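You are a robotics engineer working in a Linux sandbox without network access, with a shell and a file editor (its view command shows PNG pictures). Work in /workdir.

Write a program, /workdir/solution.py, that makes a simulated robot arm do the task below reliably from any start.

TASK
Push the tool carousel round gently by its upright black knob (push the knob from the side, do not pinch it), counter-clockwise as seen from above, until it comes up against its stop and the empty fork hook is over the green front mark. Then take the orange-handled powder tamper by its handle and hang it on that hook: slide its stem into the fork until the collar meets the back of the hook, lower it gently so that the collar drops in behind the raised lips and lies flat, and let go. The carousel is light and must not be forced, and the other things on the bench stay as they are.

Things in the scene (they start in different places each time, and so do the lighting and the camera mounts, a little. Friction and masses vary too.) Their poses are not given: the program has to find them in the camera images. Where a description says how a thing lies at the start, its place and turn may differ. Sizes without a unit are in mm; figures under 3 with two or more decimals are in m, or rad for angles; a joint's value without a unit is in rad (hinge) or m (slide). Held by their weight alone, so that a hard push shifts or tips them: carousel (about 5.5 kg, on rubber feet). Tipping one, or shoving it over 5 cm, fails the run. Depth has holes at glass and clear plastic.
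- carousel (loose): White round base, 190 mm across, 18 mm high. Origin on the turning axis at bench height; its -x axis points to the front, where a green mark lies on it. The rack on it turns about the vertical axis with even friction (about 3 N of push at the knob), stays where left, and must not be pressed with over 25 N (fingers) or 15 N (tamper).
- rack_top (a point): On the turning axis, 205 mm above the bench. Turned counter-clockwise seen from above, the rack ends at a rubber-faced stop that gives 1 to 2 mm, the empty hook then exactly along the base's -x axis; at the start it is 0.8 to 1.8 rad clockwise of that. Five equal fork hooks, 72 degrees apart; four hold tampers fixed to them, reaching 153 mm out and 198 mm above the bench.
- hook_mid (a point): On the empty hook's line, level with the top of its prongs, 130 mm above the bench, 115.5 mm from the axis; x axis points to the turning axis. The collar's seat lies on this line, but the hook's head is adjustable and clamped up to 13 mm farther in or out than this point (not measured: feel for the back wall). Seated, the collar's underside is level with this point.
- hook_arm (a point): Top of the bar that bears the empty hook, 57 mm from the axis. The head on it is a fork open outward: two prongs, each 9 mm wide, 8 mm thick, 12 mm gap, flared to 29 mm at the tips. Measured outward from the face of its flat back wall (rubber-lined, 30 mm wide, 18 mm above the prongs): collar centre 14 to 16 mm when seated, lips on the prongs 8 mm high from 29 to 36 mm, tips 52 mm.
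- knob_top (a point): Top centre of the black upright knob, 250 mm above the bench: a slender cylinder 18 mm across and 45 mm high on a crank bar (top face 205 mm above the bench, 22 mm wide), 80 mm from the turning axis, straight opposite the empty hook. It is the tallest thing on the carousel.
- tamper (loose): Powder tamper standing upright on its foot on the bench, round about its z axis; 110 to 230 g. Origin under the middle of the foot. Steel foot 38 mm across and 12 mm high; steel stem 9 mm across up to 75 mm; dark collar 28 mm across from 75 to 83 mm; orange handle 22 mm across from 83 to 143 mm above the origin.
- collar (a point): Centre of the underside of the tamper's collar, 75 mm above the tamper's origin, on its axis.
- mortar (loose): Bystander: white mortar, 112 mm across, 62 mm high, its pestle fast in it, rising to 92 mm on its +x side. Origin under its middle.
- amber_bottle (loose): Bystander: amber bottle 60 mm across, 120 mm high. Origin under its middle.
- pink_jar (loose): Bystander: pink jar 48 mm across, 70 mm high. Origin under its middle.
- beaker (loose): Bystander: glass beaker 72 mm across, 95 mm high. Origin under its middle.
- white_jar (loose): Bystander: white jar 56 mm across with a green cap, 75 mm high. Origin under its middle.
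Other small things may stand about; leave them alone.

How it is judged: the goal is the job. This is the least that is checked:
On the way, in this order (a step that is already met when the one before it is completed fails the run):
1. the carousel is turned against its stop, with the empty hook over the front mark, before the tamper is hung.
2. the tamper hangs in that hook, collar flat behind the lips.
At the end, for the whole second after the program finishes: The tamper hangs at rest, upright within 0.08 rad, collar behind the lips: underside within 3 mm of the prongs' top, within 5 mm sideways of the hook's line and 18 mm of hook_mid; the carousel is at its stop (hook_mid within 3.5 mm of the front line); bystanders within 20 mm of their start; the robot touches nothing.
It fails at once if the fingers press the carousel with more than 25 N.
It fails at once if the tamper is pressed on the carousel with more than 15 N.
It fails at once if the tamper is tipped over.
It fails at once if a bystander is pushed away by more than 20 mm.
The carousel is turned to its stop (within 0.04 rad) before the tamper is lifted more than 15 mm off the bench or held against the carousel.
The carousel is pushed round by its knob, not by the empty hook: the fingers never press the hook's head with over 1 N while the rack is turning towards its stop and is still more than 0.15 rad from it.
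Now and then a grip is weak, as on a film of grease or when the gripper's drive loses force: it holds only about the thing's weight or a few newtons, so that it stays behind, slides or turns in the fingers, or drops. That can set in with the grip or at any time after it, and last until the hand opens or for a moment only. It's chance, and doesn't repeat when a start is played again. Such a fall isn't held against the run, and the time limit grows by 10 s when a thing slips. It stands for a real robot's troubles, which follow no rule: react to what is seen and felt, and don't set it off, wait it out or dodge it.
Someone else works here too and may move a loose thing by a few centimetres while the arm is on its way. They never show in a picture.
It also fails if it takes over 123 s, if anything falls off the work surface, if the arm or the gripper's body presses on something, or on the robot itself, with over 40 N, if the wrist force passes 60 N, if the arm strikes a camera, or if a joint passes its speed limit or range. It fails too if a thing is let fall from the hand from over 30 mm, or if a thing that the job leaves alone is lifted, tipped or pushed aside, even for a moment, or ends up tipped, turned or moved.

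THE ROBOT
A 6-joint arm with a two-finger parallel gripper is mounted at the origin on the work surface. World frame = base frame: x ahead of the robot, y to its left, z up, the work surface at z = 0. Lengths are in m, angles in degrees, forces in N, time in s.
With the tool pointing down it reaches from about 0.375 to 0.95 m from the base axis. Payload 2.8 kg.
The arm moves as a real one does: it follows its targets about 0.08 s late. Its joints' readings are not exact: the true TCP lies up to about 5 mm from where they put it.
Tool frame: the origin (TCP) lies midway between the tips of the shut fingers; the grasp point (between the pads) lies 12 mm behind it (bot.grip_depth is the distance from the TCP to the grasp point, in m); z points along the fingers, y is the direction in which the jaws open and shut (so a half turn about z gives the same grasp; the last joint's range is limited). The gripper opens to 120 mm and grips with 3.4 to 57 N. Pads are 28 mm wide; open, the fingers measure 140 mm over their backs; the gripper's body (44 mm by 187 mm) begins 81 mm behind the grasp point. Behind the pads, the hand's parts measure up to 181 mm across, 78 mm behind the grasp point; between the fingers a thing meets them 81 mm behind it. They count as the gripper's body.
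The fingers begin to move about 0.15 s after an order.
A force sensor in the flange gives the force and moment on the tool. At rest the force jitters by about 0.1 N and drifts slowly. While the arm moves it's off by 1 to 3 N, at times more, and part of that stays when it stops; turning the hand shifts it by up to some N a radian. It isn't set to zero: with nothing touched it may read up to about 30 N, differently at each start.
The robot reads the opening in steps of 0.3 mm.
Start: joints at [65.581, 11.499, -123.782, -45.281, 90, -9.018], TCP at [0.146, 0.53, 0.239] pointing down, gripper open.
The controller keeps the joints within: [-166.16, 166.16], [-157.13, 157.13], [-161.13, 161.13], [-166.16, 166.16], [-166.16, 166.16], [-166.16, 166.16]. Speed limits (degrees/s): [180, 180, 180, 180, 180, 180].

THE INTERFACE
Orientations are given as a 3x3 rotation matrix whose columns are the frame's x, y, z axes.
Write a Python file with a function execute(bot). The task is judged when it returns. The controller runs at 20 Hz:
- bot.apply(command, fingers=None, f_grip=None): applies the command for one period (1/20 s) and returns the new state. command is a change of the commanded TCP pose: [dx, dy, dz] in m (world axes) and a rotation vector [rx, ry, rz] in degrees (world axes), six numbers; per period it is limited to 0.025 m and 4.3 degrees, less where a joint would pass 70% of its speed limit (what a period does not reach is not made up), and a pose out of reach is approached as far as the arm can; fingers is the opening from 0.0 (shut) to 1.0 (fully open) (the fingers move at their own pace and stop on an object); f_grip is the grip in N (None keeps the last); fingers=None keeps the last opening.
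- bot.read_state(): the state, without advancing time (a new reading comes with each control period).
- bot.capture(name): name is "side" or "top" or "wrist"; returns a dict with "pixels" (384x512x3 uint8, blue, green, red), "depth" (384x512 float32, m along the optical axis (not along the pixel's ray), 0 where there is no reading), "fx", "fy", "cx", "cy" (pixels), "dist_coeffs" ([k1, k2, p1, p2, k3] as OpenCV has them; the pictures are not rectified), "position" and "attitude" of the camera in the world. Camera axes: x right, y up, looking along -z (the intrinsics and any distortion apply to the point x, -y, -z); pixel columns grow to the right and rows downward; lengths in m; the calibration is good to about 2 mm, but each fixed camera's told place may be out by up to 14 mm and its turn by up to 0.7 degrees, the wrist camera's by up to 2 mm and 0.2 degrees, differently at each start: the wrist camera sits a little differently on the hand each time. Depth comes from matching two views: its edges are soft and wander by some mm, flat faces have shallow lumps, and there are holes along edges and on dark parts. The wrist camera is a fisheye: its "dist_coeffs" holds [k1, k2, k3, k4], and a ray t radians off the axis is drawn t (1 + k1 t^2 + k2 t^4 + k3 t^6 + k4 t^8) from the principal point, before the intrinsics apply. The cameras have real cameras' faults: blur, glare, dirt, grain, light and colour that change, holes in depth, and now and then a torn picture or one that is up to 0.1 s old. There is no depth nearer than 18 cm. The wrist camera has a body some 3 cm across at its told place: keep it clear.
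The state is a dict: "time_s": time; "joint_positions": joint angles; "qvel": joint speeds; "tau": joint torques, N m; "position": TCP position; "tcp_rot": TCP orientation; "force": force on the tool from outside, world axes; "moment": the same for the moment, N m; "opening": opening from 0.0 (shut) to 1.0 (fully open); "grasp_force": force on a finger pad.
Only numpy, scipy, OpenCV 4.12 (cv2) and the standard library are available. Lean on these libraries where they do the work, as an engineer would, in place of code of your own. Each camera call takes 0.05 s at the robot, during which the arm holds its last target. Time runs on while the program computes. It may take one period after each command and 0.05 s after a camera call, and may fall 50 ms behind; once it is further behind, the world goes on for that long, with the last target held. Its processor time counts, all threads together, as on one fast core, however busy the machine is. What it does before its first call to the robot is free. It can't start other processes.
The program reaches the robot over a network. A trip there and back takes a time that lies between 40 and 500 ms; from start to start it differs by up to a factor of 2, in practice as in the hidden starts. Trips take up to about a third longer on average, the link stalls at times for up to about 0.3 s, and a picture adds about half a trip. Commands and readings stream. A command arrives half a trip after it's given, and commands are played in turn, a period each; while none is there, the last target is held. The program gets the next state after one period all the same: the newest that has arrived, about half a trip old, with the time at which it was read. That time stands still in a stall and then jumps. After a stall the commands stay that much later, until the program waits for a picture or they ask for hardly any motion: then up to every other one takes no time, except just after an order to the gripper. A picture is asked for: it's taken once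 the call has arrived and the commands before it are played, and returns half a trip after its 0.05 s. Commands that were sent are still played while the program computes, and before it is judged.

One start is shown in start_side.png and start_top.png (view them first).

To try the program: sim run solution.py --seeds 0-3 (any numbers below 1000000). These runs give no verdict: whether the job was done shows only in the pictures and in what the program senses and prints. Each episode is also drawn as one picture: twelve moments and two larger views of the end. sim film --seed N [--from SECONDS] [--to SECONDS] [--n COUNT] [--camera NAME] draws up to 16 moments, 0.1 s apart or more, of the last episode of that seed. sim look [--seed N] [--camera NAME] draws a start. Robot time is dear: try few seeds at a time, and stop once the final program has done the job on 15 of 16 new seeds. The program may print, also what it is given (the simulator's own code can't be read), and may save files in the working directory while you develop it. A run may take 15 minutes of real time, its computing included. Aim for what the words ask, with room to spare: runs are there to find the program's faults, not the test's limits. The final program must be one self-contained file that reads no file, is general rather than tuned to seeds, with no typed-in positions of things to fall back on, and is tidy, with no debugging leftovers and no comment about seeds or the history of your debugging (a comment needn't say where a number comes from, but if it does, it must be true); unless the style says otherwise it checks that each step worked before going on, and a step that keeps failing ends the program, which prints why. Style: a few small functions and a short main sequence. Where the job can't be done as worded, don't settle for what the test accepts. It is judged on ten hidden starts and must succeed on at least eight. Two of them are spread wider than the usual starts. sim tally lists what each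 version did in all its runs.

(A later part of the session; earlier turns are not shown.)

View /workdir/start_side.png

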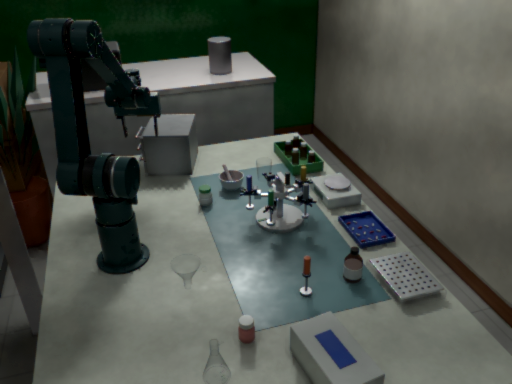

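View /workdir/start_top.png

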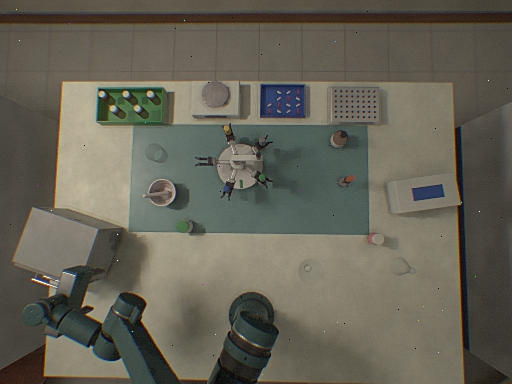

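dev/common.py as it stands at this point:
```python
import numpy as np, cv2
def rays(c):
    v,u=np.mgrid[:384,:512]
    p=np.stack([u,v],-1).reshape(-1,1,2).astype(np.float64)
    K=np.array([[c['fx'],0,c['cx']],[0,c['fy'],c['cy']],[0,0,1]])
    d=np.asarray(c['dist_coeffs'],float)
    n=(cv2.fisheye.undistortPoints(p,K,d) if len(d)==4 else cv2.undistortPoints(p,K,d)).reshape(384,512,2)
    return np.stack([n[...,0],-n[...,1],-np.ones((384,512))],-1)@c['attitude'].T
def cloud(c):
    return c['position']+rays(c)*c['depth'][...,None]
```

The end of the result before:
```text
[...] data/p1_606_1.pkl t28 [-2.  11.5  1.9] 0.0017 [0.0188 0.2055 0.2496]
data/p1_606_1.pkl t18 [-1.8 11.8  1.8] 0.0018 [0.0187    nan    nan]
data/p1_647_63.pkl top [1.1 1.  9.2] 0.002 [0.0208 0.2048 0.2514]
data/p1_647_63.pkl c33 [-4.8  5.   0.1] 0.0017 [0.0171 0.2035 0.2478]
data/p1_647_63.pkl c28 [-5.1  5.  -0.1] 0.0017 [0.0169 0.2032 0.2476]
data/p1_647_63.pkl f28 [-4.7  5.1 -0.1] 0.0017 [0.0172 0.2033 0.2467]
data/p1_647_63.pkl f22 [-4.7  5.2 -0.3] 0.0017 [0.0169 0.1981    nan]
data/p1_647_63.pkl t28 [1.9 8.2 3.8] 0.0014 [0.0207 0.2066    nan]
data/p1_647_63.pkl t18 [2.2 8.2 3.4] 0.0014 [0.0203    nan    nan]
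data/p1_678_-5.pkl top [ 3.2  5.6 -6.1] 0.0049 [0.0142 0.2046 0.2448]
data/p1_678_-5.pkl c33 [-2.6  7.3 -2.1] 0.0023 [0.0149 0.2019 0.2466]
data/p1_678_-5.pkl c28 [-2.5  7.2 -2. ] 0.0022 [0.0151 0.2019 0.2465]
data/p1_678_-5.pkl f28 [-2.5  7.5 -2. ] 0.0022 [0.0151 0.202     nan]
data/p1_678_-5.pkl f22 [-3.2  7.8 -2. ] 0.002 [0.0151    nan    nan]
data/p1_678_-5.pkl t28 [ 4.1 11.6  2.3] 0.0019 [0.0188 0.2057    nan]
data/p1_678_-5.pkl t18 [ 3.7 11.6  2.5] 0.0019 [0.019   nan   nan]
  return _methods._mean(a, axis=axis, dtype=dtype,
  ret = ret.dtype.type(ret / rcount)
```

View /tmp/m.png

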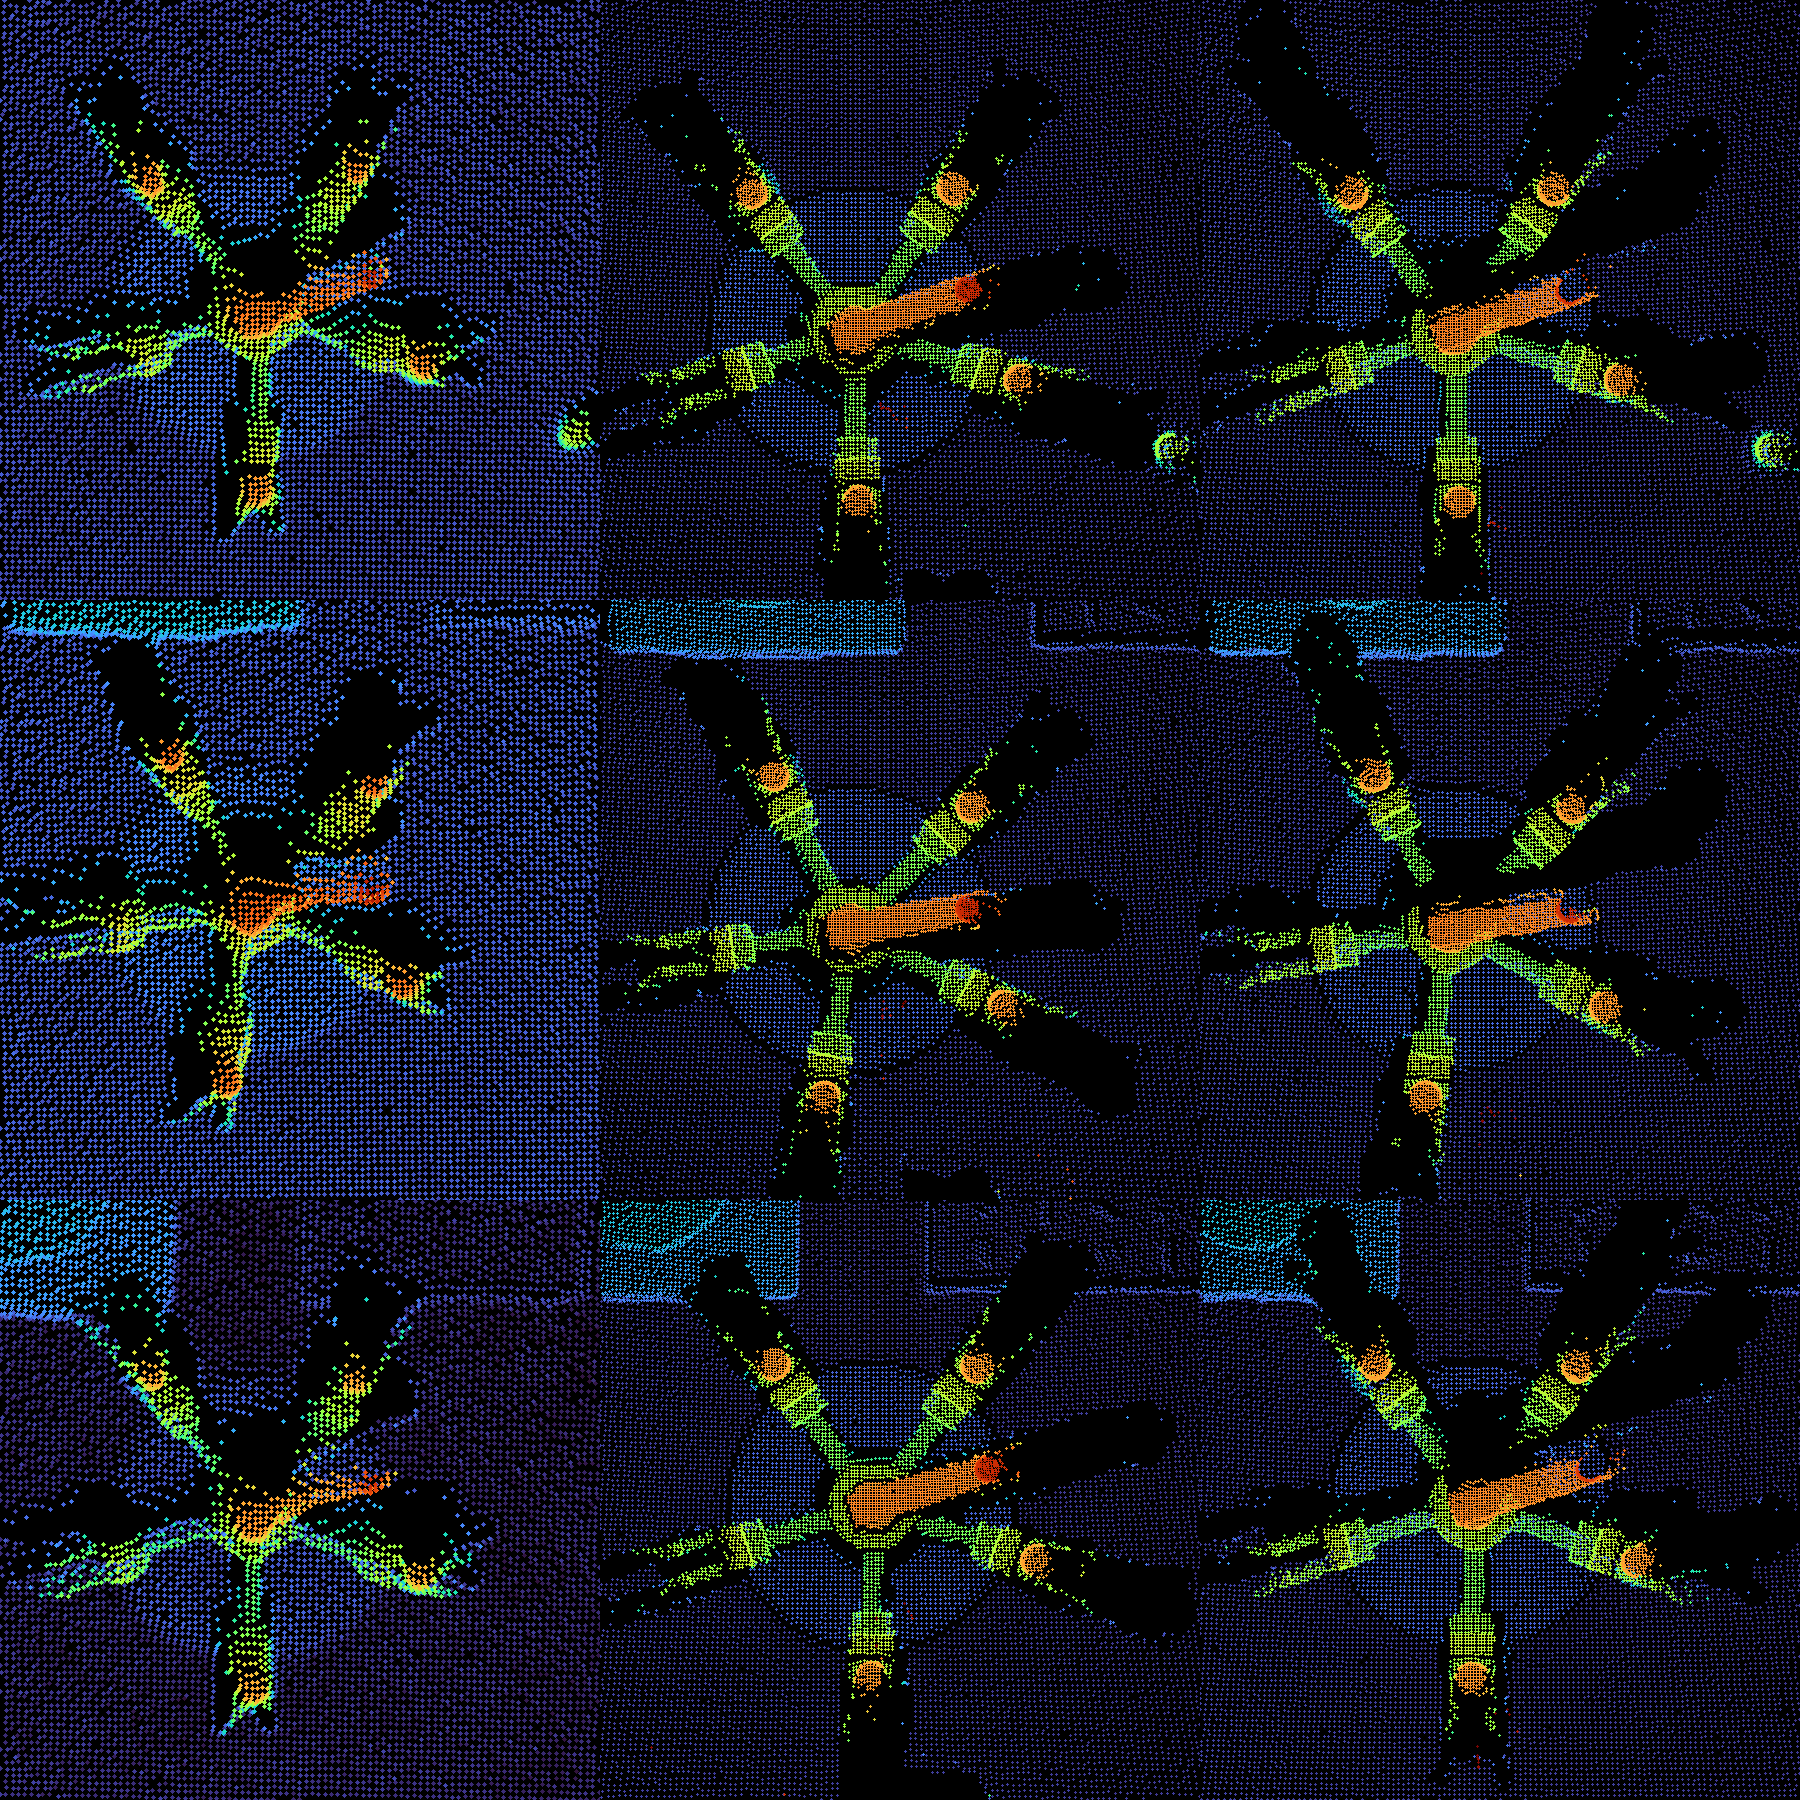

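```bash
cd /workdir; python3 - <<'E' 2>&1 | grep -v Warn
import sys,pickle,glob; sys.path.insert(0,'/workdir/dev')
from common import *
from scipy import ndimage as ni
from scipy.optimize import least_squares
np.set_printoptions(suppress=True,linewidth=200,precision=1)
ims=[]
for f in sorted(glob.glob('data/p1*')):
    shots,log=pickle.load(open(f,'rb'))
    c0=np.array([float(x) for x in f[8:-4].split('_')])/1e3
    for tag,c,s in shots[2:6]:
        P=cloud(c);ok=c['depth']>0
        if tag!='f22':
            m=ok&(P[...,2]>.193)&(P[...,2]<.26)&(np.linalg.norm(P[...,:2]-c0,axis=2)<.16)
            L,n=ni.label(m);H=[];K=None
            for i in range(1,n+1):
                q=P[L==i]
                if len(q)>400: K=q[q[:,2]>.24].mean(0)
                elif len(q)>40: H.append(q.mean(0))
            H=np.array(H)
            if len(H)<4: continue
            r=least_squares(lambda x:np.linalg.norm(H[:,:2]-x[:2],axis=1)-x[2],[*c0,.1]); cen=r.x[:2]
            ak=np.arctan2(*(K[:2]-cen)[::-1])
            a=np.sort((np.degrees(np.arctan2(*(H[:,:2]-cen).T[::-1])-ak)+180)%360-180)
            print(f,tag,r.x*1e3,r.fun*1e3,a,'knob',np.linalg.norm(K[:2]-cen)*1e3,np.degrees(ak),H[:,2]*1e3)
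            ak+=np.radians(a.mean())
        else:
            Q=P[ok];u=-np.array([np.cos(ak),np.sin(ak)]);r=(Q[:,:2]-cen)@u;l=(Q[:,:2]-cen)@[-u[1],u[0]]
            m=(r>0)&(r<.19)&(abs(l)<.025)&(Q[:,2]>.1)
            im=np.zeros((560,800,3),np.uint8)
            for a,b,z in zip(r[m],l[m],Q[m,2]):
                k=cv2.applyColorMap(np.uint8([[np.clip((z-.11)/.05*255,0,255)]]),cv2.COLORMAP_TURBO)[0,0].tolist()
                cv2.circle(im,(int(a*4000),int(120+b*4000)),2,k,-1);cv2.circle(im,(int(a*4000),int(550-(z-.1)*4000)),2,k,-1)
            for x in range(0,200,10): cv2.putText(im,str(x),(x*4,10),0,.35,(255,255,255))
            for z in range(100,170,10): cv2.putText(im,str(z),(770,550-(z-100)*4),0,.35,(255,255,255))
            ims.append(im)
    for tag,c,s in shots:
        P=cloud(c);ok=c['depth']>0;hsv=cv2.cvtColor(c['pixels'],cv2.COLOR_BGR2HSV)
        m=ok&(P[...,2]>.09)&(P[...,2]<.16)&(hsv[...,0]<22)&(hsv[...,1]>60)&(P[...,0]>.4)&(P[...,1]<-.15)&(P[...,1]>-.45)
        g=ok&(P[...,2]<.03)&(np.linalg.norm(P[...,:2]-cen,axis=2)<.092)&(hsv[...,0]>40)&(hsv[...,0]<80)&(hsv[...,1]>40)
        print(tag,m.sum(),np.percentile(hsv[m],[10,50,90],axis=0).T.tolist() if m.any() else '', 'green',g.sum(),(np.percentile(hsv[g],[10,50,90],axis=0).T.round().tolist(),np.percentile(np.linalg.norm(P[g][:,:2]-cen,axis=1),[5,95])*1e3) if g.any() else '')
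cv2.imwrite('/tmp/m.png',np.vstack(ims))
E
```

View /tmp/m.png

```text
data/p1_606_1.pkl c33 [586.3  31.  113.9] [-0.3  0.2  0.3 -0.2] [-108.6  -36.6   35.7  107.5] knob 79.06659444311441 -70.3811486510211 [195.6 196.5 195.6 197. ]
data/p1_606_1.pkl c28 [586.5  31.  113.8] [ 0.5 -0.3 -0.5  0.3] [-108.5  -36.5   35.5  107.7] knob 79.13905911653204 -70.45890485353743 [195.4 196.6 195.4 197.2]
data/p1_606_1.pkl f28 [585.6  30.  113.9] [ 0.5 -0.3 -0.5  0.3] [-105.3  -33.    38.7  110.7] knob 74.18443201475917 -73.54961428423739 [195.3 196.6 195.6 197.2]
top 40 [[8.0, 10.0, 11.0], [72.9, 111.5, 148.2], [87.7, 179.0, 194.1]] green 0 
side 67 [[10.0, 12.0, 12.0], [114.2, 179.0, 193.0], [97.0, 99.0, 156.59999999999997]] green 14 ([[45.0, 60.0, 75.0], [45.0, 54.0, 81.0], [115.0, 130.0, 136.0]], array([68.2, 91.6]))
c33 36 [[10.5, 16.0, 21.0], [76.5, 111.5, 120.5], [235.5, 254.0, 255.0]] green 12 ([[56.0, 65.0, 73.0], [59.0, 74.0, 84.0], [244.0, 247.0, 247.0]], array([64.1, 88.1]))
c28 101 [[10.0, 16.0, 21.0], [82.0, 110.0, 132.0], [211.0, 254.0, 255.0]] green 24 ([[45.0, 64.0, 75.0], [64.0, 76.0, 82.0], [232.0, 235.0, 240.0]], array([63.2, 88.6]))
f28 110 [[11.0, 15.0, 20.0], [88.0, 112.0, 127.0], [234.9, 253.0, 255.0]] green 24 ([[49.0, 66.0, 77.0], [60.0, 83.0, 89.0], [229.0, 231.0, 235.0]], array([63.1, 87. ]))
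f22 167 [[10.0, 15.0, 17.0], [85.0, 114.0, 125.0], [233.6, 253.0, 255.0]] green 36 ([[44.0, 64.0, 76.0], [58.0, 78.0, 88.0], [230.0, 231.0, 235.0]], array([61.5, 87.6]))
t28 60 [[9.9, 15.0, 21.0], [65.9, 83.5, 105.0], [190.8, 252.0, 255.0]] green 13 ([[45.0, 64.0, 65.0], [43.0, 54.0, 58.0], [241.0, 244.0, 247.0]], array([59.7, 81.4]))
t18 178 [[10.0, 15.0, 21.0], [79.7, 93.0, 104.30000000000001], [198.0, 251.0, 255.0]] green 1 ([[79.0, 79.0, 79.0], [44.0, 44.0, 44.0], [241.0, 241.0, 241.0]], array([61.6, 61.6]))
data/p1_647_63.pkl c33 [629.   95.7 113.3] [ 0.1 -0.2  0.2 -0.1] [-108.2  -36.4   35.8  107.9] knob 78.50351016073989 -80.90763543298601 [196.1 195.7 195.9 197.1]
data/p1_647_63.pkl c28 [628.9  95.3 113.3] [-0.2  0.4 -0.4  0.2] [-108.6  -36.4   35.6  107.6] knob 77.87854475322155 -80.47186454099068 [195.8 195.3 195.7 196.6]
data/p1_647_63.pkl f28 [627.5  95.  113.4] [ 0.4 -0.6  0.6 -0.4] [-105.9  -33.6   38.3  110. ] knob 77.46140557686181 -83.20932543518278 [195.8 195.6 195.8 197. ]
top 43 [[8.0, 11.0, 12.800000000000004], [70.6, 104.0, 162.20000000000002], [58.0, 116.0, 138.8]] green 5 ([[74.0, 76.0, 79.0], [41.0, 45.0, 53.0], [82.0, 87.0, 99.0]], array([85.8, 89.2]))
side 76 [[8.0, 10.0, 11.0], [96.0, 184.5, 197.0], [78.0, 102.0, 161.0]] green 0 
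c33 66 [[8.0, 11.0, 11.0], [97.5, 136.0, 142.0], [157.5, 174.0, 190.0]] green 0 
c28 75 [[9.0, 11.0, 11.0], [99.0, 127.0, 138.0], [134.0, 144.0, 154.0]] green 0 
f28 76 [[8.0, 10.0, 11.0], [97.0, 128.0, 133.0], [137.0, 147.5, 154.0]] green 0 
f22 101 [[5.0, 11.0, 12.0], [85.0, 126.0, 134.0], [122.0, 133.0, 167.0]] green 0 
t28 98 [[8.700000000000001, 10.0, 11.0], [82.10000000000001, 115.5, 134.0], [128.4, 177.0, 195.0]] green 0 
t18 206 [[9.0, 10.0, 11.0], [85.5, 120.0, 132.0], [124.5, 155.0, 176.0]] green 3 ([[51.0, 52.0, 54.0], [44.0, 46.0, 47.0], [158.0, 160.0, 163.0]], array([75.3, 81. ]))
data/p1_678_-5.pkl c33 [675.   12.8 113.9] [-0.1  0.1 -0.1  0.1] [-107.6  -35.3   36.9  108.6] knob 78.92814446121767 -73.26506573431185 [195.2 194.2 194.4 195.7]
data/p1_678_-5.pkl c28 [675.3  12.7 113.8] [-0.1  0.1 -0.1  0.1] [-108.1  -35.7   36.   108. ] knob 79.38029886610742 -73.07296991043171 [195.  194.3 194.4 196.2]
data/p1_678_-5.pkl f28 [674.8  11.8 114.6] [-0.1  0.2 -0.2  0.1] [-103.9  -32.    40.6  112.6] knob 75.60925429288088 -77.25432043454236 [195.  194.1 194.3 195.9]
top 26 [[8.5, 10.0, 11.0], [93.5, 121.5, 141.5], [120.5, 144.5, 159.5]] green 8 ([[67.0, 71.0, 78.0], [54.0, 90.0, 99.0], [72.0, 79.0, 87.0]], array([72.2, 88.9]))
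side 66 [[9.5, 11.0, 11.0], [125.0, 184.0, 191.0], [91.0, 95.0, 125.0]] green 19 ([[51.0, 60.0, 73.0], [42.0, 76.0, 113.0], [79.0, 94.0, 113.0]], array([65.8, 91. ]))
c33 56 [[4.5, 10.0, 12.0], [93.0, 125.0, 142.0], [122.5, 149.0, 196.0]] green 15 ([[50.0, 60.0, 72.0], [52.0, 77.0, 82.0], [118.0, 125.0, 135.0]], array([62.7, 87.1]))
c28 66 [[5.0, 10.0, 12.0], [91.5, 129.0, 141.0], [126.5, 146.0, 192.0]] green 22 ([[49.0, 60.0, 77.0], [65.0, 74.0, 86.0], [112.0, 118.0, 126.0]], array([64.4, 90. ]))
f28 69 [[7.0, 10.0, 11.0], [100.0, 125.0, 137.0], [117.8, 136.0, 175.2]] green 10 ([[58.0, 64.0, 74.0], [69.0, 80.0, 89.0], [132.0, 133.0, 135.0]], array([62.1, 81.7]))
f22 93 [[6.0, 10.0, 12.0], [92.4, 127.0, 138.0], [122.0, 145.0, 182.0]] green 13 ([[60.0, 64.0, 77.0], [75.0, 82.0, 89.0], [128.0, 133.0, 135.0]], array([61.6, 72.5]))
t28 77 [[6.0, 9.0, 11.0], [70.0, 128.0, 138.0], [117.6, 166.0, 176.0]] green 13 ([[54.0, 68.0, 74.0], [49.0, 79.0, 103.0], [101.0, 131.0, 144.0]], array([57.6, 82.4]))
t18 198 [[7.0, 9.0, 11.0], [75.7, 117.5, 139.0], [112.0, 156.0, 174.0]] green 17 ([[58.0, 66.0, 74.0], [46.0, 77.0, 95.0], [108.0, 117.0, 139.0]], array([58.2, 80.6]))
```

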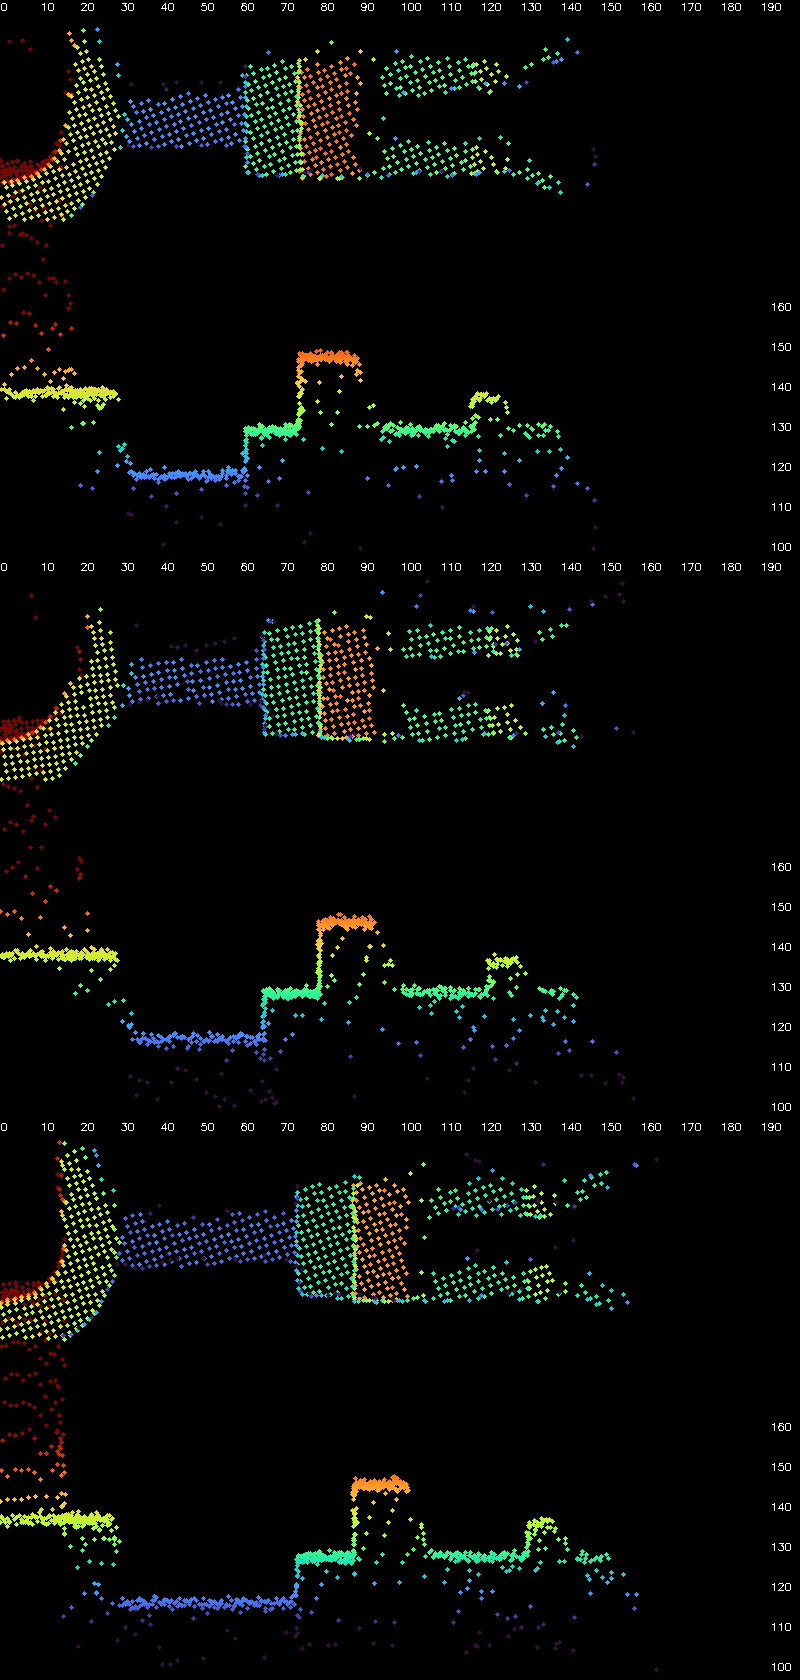

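```bash
cd /workdir; cat > solution.py <<'E'
"""Turn the tool carousel to its stop by the knob, then hang the orange tamper on the empty hook.

The tool always points down, so a pose is [x, y, z, yaw] (m, rad); yaw is the heading of the
tool's x axis, on which side the wrist camera sits.
"""
from collections import namedtuple

import cv2
import numpy as np
from scipy.spatial import cKDTree

PERIOD = 0.05
FULL_OPENING = 0.120
CAMERA_AHEAD = 0.082      # wrist camera ahead of the TCP
FINGER_BACK = 0.011       # TCP to the back of a shut finger
SURVEY_Z = 0.29           # TCP height that clears the knob and keeps it in depth range

HOOK_R, HANDLES_Z = 0.1155, 0.198
HANDLE_ANGLES = np.radians([72, 144, 216, 288])   # from the empty hook
KNOB_R, KNOB_RADIUS, CRANK_Z = 0.080, 0.009, 0.205
WALL_Z, WALL_HEIGHT, WALL_DEPTH = 0.148, 0.018, 0.014
SEAT_OUT, TIPS_OUT, LIP_HEIGHT = 0.015, 0.052, 0.008   # "out" is from the wall's face

TAMPER_TOP, COLLAR_Z, FOOT_TOP = 0.143, 0.075, 0.012
COLLAR_RADIUS, FOOT_RADIUS = 0.014, 0.019
GRIP_Z = 0.104            # TCP above the tamper's origin

View = namedtuple("View", "points hsv")
Rack = namedtuple("Rack", "centre angle dz")   # angle: of the empty hook; dz: seen less true height


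class Failure(Exception):
    """A step did not work."""


def heading(angle):
    return np.array([np.cos(angle), np.sin(angle)])


def bearing(vector):
    return np.arctan2(vector[..., 1], vector[..., 0])


def wrap(angle):
    return (angle + np.pi) % (2 * np.pi) - np.pi


def near(points, xy, radius):
    return np.linalg.norm(points[:, :2] - xy, axis=1) < radius


def between(values, low, high):
    return (values > low) & (values < high)


class Arm:
    """Keeps track of the commanded pose and moves the arm along paths."""

    def __init__(self, bot):
        self.bot = bot
        self.state = bot.read_state()
        self.pose = self.measured()
        self.rays = {}

    def measured(self):
        return np.append(self.state["position"], bearing(self.state["tcp_rot"][:, 0]))

    def step(self, pose, **gripper):
        change = pose - self.pose
        self.state = self.bot.apply([*change[:3], 0, 0, np.degrees(change[3])], **gripper)
        self.pose = pose

    def hold(self, seconds):
        """Stay still for so long; returns the mean force read."""
        forces = []
        for _ in range(round(seconds / PERIOD)):
            self.step(self.pose)
            forces.append(self.state["force"])
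        return np.mean(forces, axis=0)

    def settle(self):
        """Wait until the readings show the arm at rest on its target."""
        still = 0
        for _ in range(60):
            self.step(self.pose)
            arrived = np.linalg.norm(self.measured()[:3] - self.pose[:3]) < 0.012
            still = still + 1 if arrived and np.abs(self.state["qvel"]).max() < 1.0 else 0
            if still >= 5:
                return
        raise Failure("the arm does not reach its target")

    def follow(self, path, seconds):
        """Play path(0..1) with a smooth start and end."""
        for u in np.linspace(0, 1, int(max(seconds, 0.4) * 1.5 / PERIOD) + 1)[1:]:
            self.step(path(u * u * (3 - 2 * u)))

    def move(self, xy=None, z=None, yaw=None, speed=0.2, settle=True):
        start, goal = self.pose, self.pose.copy()
        for part, value in ((slice(2), xy), (2, z), (3, yaw)):
            if value is not None:
                goal[part] = value
        change = goal - start
        self.follow(lambda u: start + u * change, max(np.linalg.norm(change[:3]) / speed, abs(change[3]) / 0.9))
        if settle:
            self.settle()

    def feel(self, path, length, speed, limit):
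        """Creep along path(distance) until the force against it rises by limit; True if it did."""
        zero, distance, read_at = self.hold(0.3), 0.0, None
        overrun = 0
        while overrun < 15:
            if self.state["time_s"] != read_at:   # never advance on a stalled link
                distance = min(distance + speed * PERIOD, length)
                overrun += distance == length
            read_at = self.state["time_s"]
            self.step(path(distance))
            along = (path(distance + 1e-4) - self.pose)[:3]
            if (zero - self.state["force"]) @ along / np.linalg.norm(along) > limit:
                return True
        return False

    def fingers(self, gap, force=None):
        self.step(self.pose, fingers=gap / FULL_OPENING, f_grip=force)

    def look(self, camera="wrist"):
        """World points and colours of all pixels that have a depth."""
        shot = self.bot.capture(camera)
        if camera not in self.rays:
            self.rays[camera] = pixel_rays(shot)
        depth = shot["depth"].ravel()
        valid = between(depth, 0, 3)
        points = (self.rays[camera][valid] * depth[valid, None]) @ shot["attitude"].T + shot["position"]
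        return View(points, cv2.cvtColor(shot["pixels"], cv2.COLOR_BGR2HSV).reshape(-1, 3)[valid])


def pixel_rays(shot):
    """Each pixel's ray in camera axes, at unit depth."""
    rows, columns = np.indices(shot["depth"].shape, dtype=float)
    pixels = np.dstack([columns, rows]).reshape(-1, 1, 2)
    matrix = np.array([[shot["fx"], 0, shot["cx"]], [0, shot["fy"], shot["cy"]], [0, 0, 1]])
    distortion = np.asarray(shot["dist_coeffs"], float)
    undistort = cv2.fisheye.undistortPoints if len(distortion) == 4 else cv2.undistortPoints
    x, y = undistort(pixels, matrix, distortion).reshape(-1, 2).T
    return np.column_stack([x, -y, -np.ones_like(x)])


def top_face(points, what):
    """The points of the highest flat face among these."""
    if len(points) < 20:
        raise Failure(f"cannot see {what}")
    return points[np.abs(points[:, 2] - np.percentile(points[:, 2], 85) + 0.001) < 0.003]


def match_rack(view):
    """Rough rack pose: the plan of everything at handle height, matched with handles and crank."""
    cell, half = 0.005, 32
    tall = view.points[between(view.points[:, 2], 0.17, 0.26) & near(view.points, 0, 1.1)]
    plan = np.zeros((440, 440), np.float32)
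    plan[tuple(((tall[:, 1::-1] + 1.1) / cell).astype(int).T)] = 1
    x, y, width, height = cv2.boundingRect(plan.astype(np.uint8))
    plan = cv2.GaussianBlur(np.pad(plan[y:y + height, x:x + width], half), (0, 0), 1)
    best = (-1.0,)
    for angle in np.radians(np.arange(0, 360, 6)):
        model = np.zeros((2 * half + 1,) * 2, np.float32)
        for handle in HANDLE_ANGLES:
            cv2.circle(model, np.rint(half + HOOK_R / cell * heading(angle + handle)).astype(int), 2, 1, -1)
        cv2.line(model, (half, half), np.rint(half - KNOB_R / cell * heading(angle)).astype(int), 1, 3)
        _, score, _, place = cv2.minMaxLoc(cv2.matchTemplate(plan, model, cv2.TM_CCOEFF_NORMED))
        best = max(best, (score, angle, place))
    score, angle, place = best
    if score < 0.45:
        raise Failure("cannot see the carousel")
    return Rack((np.add(place, (x, y)) + 0.5) * cell - 1.1, angle, 0.0)


def find_rack(view):
    """Exact rack pose from a wrist view: a rigid fit to the tops of the four fixed handles."""
    rough = match_rack(view)
    tall = view.points[between(view.points[:, 2], HANDLES_Z - 0.015, HANDLES_Z + 0.012)]
    model = HOOK_R * heading(HANDLE_ANGLES).T
    tops = np.array([top_face(tall[near(tall, rough.centre + HOOK_R * heading(rough.angle + handle), 0.024)],
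                              "a hanging handle").mean(axis=0) for handle in HANDLE_ANGLES])
    seen, model = tops[:, :2] @ [1, 1j], model @ [1, 1j]
    angle = np.angle(np.vdot(model - model.mean(), seen - seen.mean()))
    centres = seen - model * np.exp(1j * angle)
    if np.abs(centres - centres.mean()).max() > 0.005:
        raise Failure("the picture does not fit the rack")
    return Rack(np.array([centres.mean().real, centres.mean().imag]), angle, tops[:, 2].mean() - HANDLES_Z)


def mark_angles(view, rack):
    """Bearings, from the empty hook, of the green points on the base."""
    hue, saturation, _ = view.hsv.T
    green = view.points[between(hue, 42, 80) & (saturation > 45)]
    green = green[near(green, rack.centre, 0.092) & ~near(green, rack.centre, 0.055)
                  & (np.abs(green[:, 2] - rack.dz - 0.018) < 0.007)]
    angles = wrap(bearing(green[:, :2] - rack.centre) - rack.angle)
    return angles


def find_orange(view):
    """Middle of the densest patch of orange at the heights where the tamper's handle can be."""
    hue, saturation, value = view.hsv.T
    orange = view.points[between(hue, 4, 20) & (saturation > 75) & (value > 70)]
    orange = orange[between(orange[:, 2], 0.08, 0.22) & near(orange, 0, 0.95) & ~near(orange, 0, 0.3)]
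    if len(orange) < 8:
        raise Failure("cannot see the tamper standing")
    patch = max(cKDTree(orange).query_ball_point(orange, 0.025), key=len)
    return np.median(orange[patch], axis=0)


def find_tamper(view):
    """Top centre of the tamper's handle, from a wrist view."""
    handle = find_orange(view)
    close = view.points[near(view.points, handle[:2], 0.022) & between(view.points[:, 2] - handle[2], -0.02, 0.05)]
    return top_face(close, "the tamper's top").mean(axis=0)


def find_wall(view, rack):
    """Middle of the top edge of the face of the empty hook's back wall."""
    out = heading(rack.angle)
    middle = rack.centre + (HOOK_R - SEAT_OUT - WALL_DEPTH / 2) * out
    close = view.points[near(view.points, middle, 0.035) & (np.abs(view.points[:, 2] - rack.dz - WALL_Z) < 0.008)]
    return top_face(close, "the hook").mean(axis=0) + [*(WALL_DEPTH / 2 * out), 0]


def push_carousel(arm, rack, stop):
    def pusher(angle):
        knob = angle - np.pi
        xy = rack.centre + KNOB_R * heading(knob) - (KNOB_RADIUS + FINGER_BACK) * heading(knob + np.pi / 2)
        return np.array([*xy, CRANK_Z + rack.dz + 0.018, wrap(knob)])
    start = pusher(rack.angle - 0.15)
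    arm.move(start[:2], yaw=start[3])
    print("again", find_rack(arm.look()))
    arm.move(z=start[2], speed=0.1)
    a0, a1 = rack.angle - 0.15, stop - 0.2
    arm.follow(lambda u: pusher(a0 + u * (a1 - a0)), (a1 - a0) / 0.35)
    arm.settle()
    print("push", arm.state["time_s"])
    print(arm.feel(lambda d: pusher(a1 + d / KNOB_R), 0.03, 0.004, 5.0), arm.state["time_s"], wrap(arm.pose[3] + np.pi - stop))
    back = pusher(arm.pose[3] + np.pi - 0.1)
    arm.move(back[:2], settle=False)
    arm.move(z=SURVEY_Z, settle=False)


def execute(bot):
    arm = Arm(bot)
    view = arm.look("top")
    rack, tamper = match_rack(view), find_orange(view)
    print(rack, tamper)
    arm.fingers(0)
    arm.move(z=SURVEY_Z + 0.03, settle=False)
    arm.move(rack.centre + [-CAMERA_AHEAD, 0.09], SURVEY_Z, 0, speed=0.3)
    arm.hold(0.4)
    arm.pose = arm.measured()
    marks = []
    for side in (0, 1):
        if side:
            arm.move(rack.centre + [-CAMERA_AHEAD, -0.06])
        view = arm.look()
        rack = find_rack(view)
        marks.append(mark_angles(view, rack))
        print(rack, len(marks[-1]), np.percentile(marks[-1], [10, 50, 90]) if len(marks[-1]) else "")
    stop = rack.angle + np.median(np.concatenate(marks))
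    push_carousel(arm, rack, stop)
    arm.move(rack.centre + [-CAMERA_AHEAD, 0], yaw=0)
    rack = find_rack(arm.look())
    print(rack, "off mark", wrap(rack.angle - stop))
    yaw = min(bearing(rack.centre - tamper[:2]), bearing(tamper) + 2.4)
    arm.fingers(0.07)
    arm.move(tamper[:2], yaw=yaw, settle=False)
    arm.move(z=0.19)
    top = find_tamper(arm.look())
    print("top", top)
    arm.move(top[:2], settle=False)
    arm.move(z=top[2] - TAMPER_TOP + GRIP_Z, speed=0.1)
    arm.look()
    arm.fingers(0, 45)
    arm.hold(1.2)
    print(arm.state["opening"] * 120, arm.state["grasp_force"])
    arm.look()
    arm.move(z=0.192, speed=0.08)
    arm.look()
    out = heading(rack.angle)
    a0 = bearing(top[:2] - rack.centre)
    r0 = np.linalg.norm(top[:2] - rack.centre)
    da = wrap(rack.angle - a0)
    y1 = wrap(rack.angle - np.pi)
    arm.follow(lambda u: np.array([*(rack.centre + (r0 + u * (0.19 - r0)) * heading(a0 + u * da)), 0.192, yaw + u * (y1 - yaw)]),
               abs(da) * r0 / 0.12)
    arm.settle()
    wall = find_wall(arm.look(), rack)
    print("wall", wall, (wall[:2] - rack.centre) @ out, np.cross(np.append(out, 0), np.append(wall[:2] - rack.centre, 0))[2])
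    z = wall[2] - WALL_HEIGHT + 0.0125 + GRIP_Z - COLLAR_Z
    arm.move(wall[:2] + 0.07 * out, z)
    arm.move(wall[:2] + 0.022 * out, speed=0.025)
    p = arm.pose
    print("in", arm.state["time_s"])
    print(arm.feel(lambda d: p - [*(d * out), 0, 0], 0.016, 0.003, 3.0), arm.state["time_s"], (arm.measured()[:2] - wall[:2]) @ out)
    arm.move(arm.measured()[:2] + 0.001 * out)
    p = arm.pose
    print(arm.feel(lambda d: p - [0, 0, d, 0], 0.018, 0.004, 3.0), arm.state["time_s"], arm.measured()[2] - z)
    arm.move(z=arm.measured()[2] + 0.0005)
    arm.fingers(0.05)
    arm.hold(1.0)
    arm.move(z=SURVEY_Z, speed=0.1, settle=False)
    arm.move(rack.centre + 0.15 * out)
    view = arm.look()
    top = find_tamper(view)
    print(find_rack(view), (top[:2] - wall[:2]) @ out, top[2] - wall[2])
E
cat > dev/rec.py <<'E'

import pickle as _pk, time as _t, traceback as _tb
_execute = execute
class _Rec:
    def __init__(s, bot): s.b=bot; s.log=[]; s.shots=[]; s.grip_depth=bot.grip_depth; s.cmd=np.zeros(6)
    def read_state(s): return s.b.read_state()
    def apply(s, c, **k):
        st=s.b.apply(c, **k); s.cmd=s.cmd+c; s.log.append((s.cmd,k,st)); return st
    def capture(s, n):
        c=s.b.capture(n); s.shots.append((n,c,s.b.read_state())); return c
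def execute(bot):
    np.set_printoptions(precision=4, suppress=True, linewidth=200)
    r=_Rec(bot)
    try: _execute(r)
    except Exception: print(_tb.format_exc())
    finally:
        name=f"data/r_{abs(r.shots[0][1]['position'][0])*1e6:.0f}.pkl"; print(name)
        _pk.dump((r.shots,r.log),open(name,"wb"))
E
cat > dev/go.sh <<'E'
cd /workdir; cat solution.py dev/rec.py $2 > dev/run.py; sim run dev/run.py --seeds $1
E
cat > dev/t1.py <<'E'
import sys,pickle,glob,time; sys.path.insert(0,'/workdir')
from solution import *
class B:
    def capture(s,n): return s.c
def mk(n,c,cache={}):
    a=Arm.__new__(Arm);a.bot=B();a.bot.c=c;a.rays=cache;return a.look(n)
if __name__=='__main__':
  for f in sorted(glob.glob('data/p1*')):
    shots,log=pickle.load(open(f,'rb'))
    for tag,c,s in shots:
        n=tag if tag in('top','side') else 'wrist'
        t=time.process_time();v=mk(n,c);o=[]
        for fn in ((match_rack,find_orange) if n!='wrist' else (find_rack,find_tamper)):
            try:o.append(fn(v))
            except Failure as e:o.append(e)
        print(tag,o,round(time.process_time()-t,2))
E
python3 dev/t1.py
```

```text
top [Rack(centre=array([0.4125, 0.2375]), angle=np.float64(6.073745796940266), dz=0.0), array([ 0.51504366, -0.18211706,  0.13356524])] 0.38
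side [Rack(centre=array([0.4075, 0.2675]), angle=np.float64(6.178465552059927), dz=0.0), array([ 0.50132119, -0.18441906,  0.11104053])] 0.34
c33 [Failure('cannot see a hanging handle'), array([ 0.50565976, -0.17653566,  0.13995322])] 0.29
c28 [Failure('cannot see a hanging handle'), array([ 0.50813795, -0.17854965,  0.13898566])] 0.24
f28 [Failure('cannot see a hanging handle'), array([ 0.50538473, -0.17886718,  0.13915038])] 0.24
f22 [Failure('cannot see a hanging handle'), array([ 0.50646524, -0.17992077,  0.13919911])] 0.2
t28 [Failure('cannot see a hanging handle'), array([ 0.50925922, -0.18141859,  0.14143275])] 0.23
t18 [Failure('cannot see a hanging handle'), array([ 0.50985623, -0.18195796,  0.14118998])] 0.26
top [Rack(centre=array([0.4625, 0.3075]), angle=np.float64(6.073745796940266), dz=0.0), array([ 0.44718357, -0.33489572,  0.13450478])] 0.38
side [Rack(centre=array([0.7025, 0.5225]), angle=np.float64(6.178465552059927), dz=0.0), array([ 0.45269353, -0.33783733,  0.12132718])] 0.46
c33 [Failure('cannot see a hanging handle'), array([ 0.43554336, -0.33229265,  0.13883085])] 0.2
c28 [Failure('cannot see a hanging handle'), array([ 0.43770198, -0.33277558,  0.13814751])] 0.23
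f28 [Failure('cannot see a hanging handle'), array([ 0.43606102, -0.33316803,  0.13826446])] 0.22
f22 [Failure('cannot see a hanging handle'), array([ 0.43439015, -0.3322541 ,  0.1379709 ])] 0.23
t28 [Failure('cannot see a hanging handle'), array([ 0.4404843 , -0.33744164,  0.14120095])] 0.35
t18 [Failure('cannot see a hanging handle'), array([ 0.44056497, -0.33852042,  0.14088391])] 0.22
top [Rack(centre=array([0.5075, 0.3175]), angle=np.float64(6.178465552059927), dz=0.0), array([ 0.51673115, -0.39201748,  0.12070451])] 0.29
side [Rack(centre=array([0.5925, 0.5725]), angle=np.float64(6.178465552059927), dz=0.0), array([ 0.52851982, -0.4309111 ,  0.10739445])] 0.43
c33 [Failure('cannot see a hanging handle'), array([ 0.52372628, -0.40692315,  0.13507134])] 0.26
c28 [Failure('cannot see a hanging handle'), array([ 0.52689847, -0.40580212,  0.13514525])] 0.2
f28 [Failure('cannot see a hanging handle'), array([ 0.5251578 , -0.40638767,  0.1357065 ])] 0.21
f22 [Failure('cannot see a hanging handle'), array([ 0.5251927 , -0.40754028,  0.13562574])] 0.24
t28 [Failure('cannot see a hanging handle'), array([ 0.53097174, -0.41018834,  0.13918572])] 0.24
t18 [Failure('cannot see a hanging handle'), array([ 0.52959829, -0.41019464,  0.13960927])] 0.25
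```

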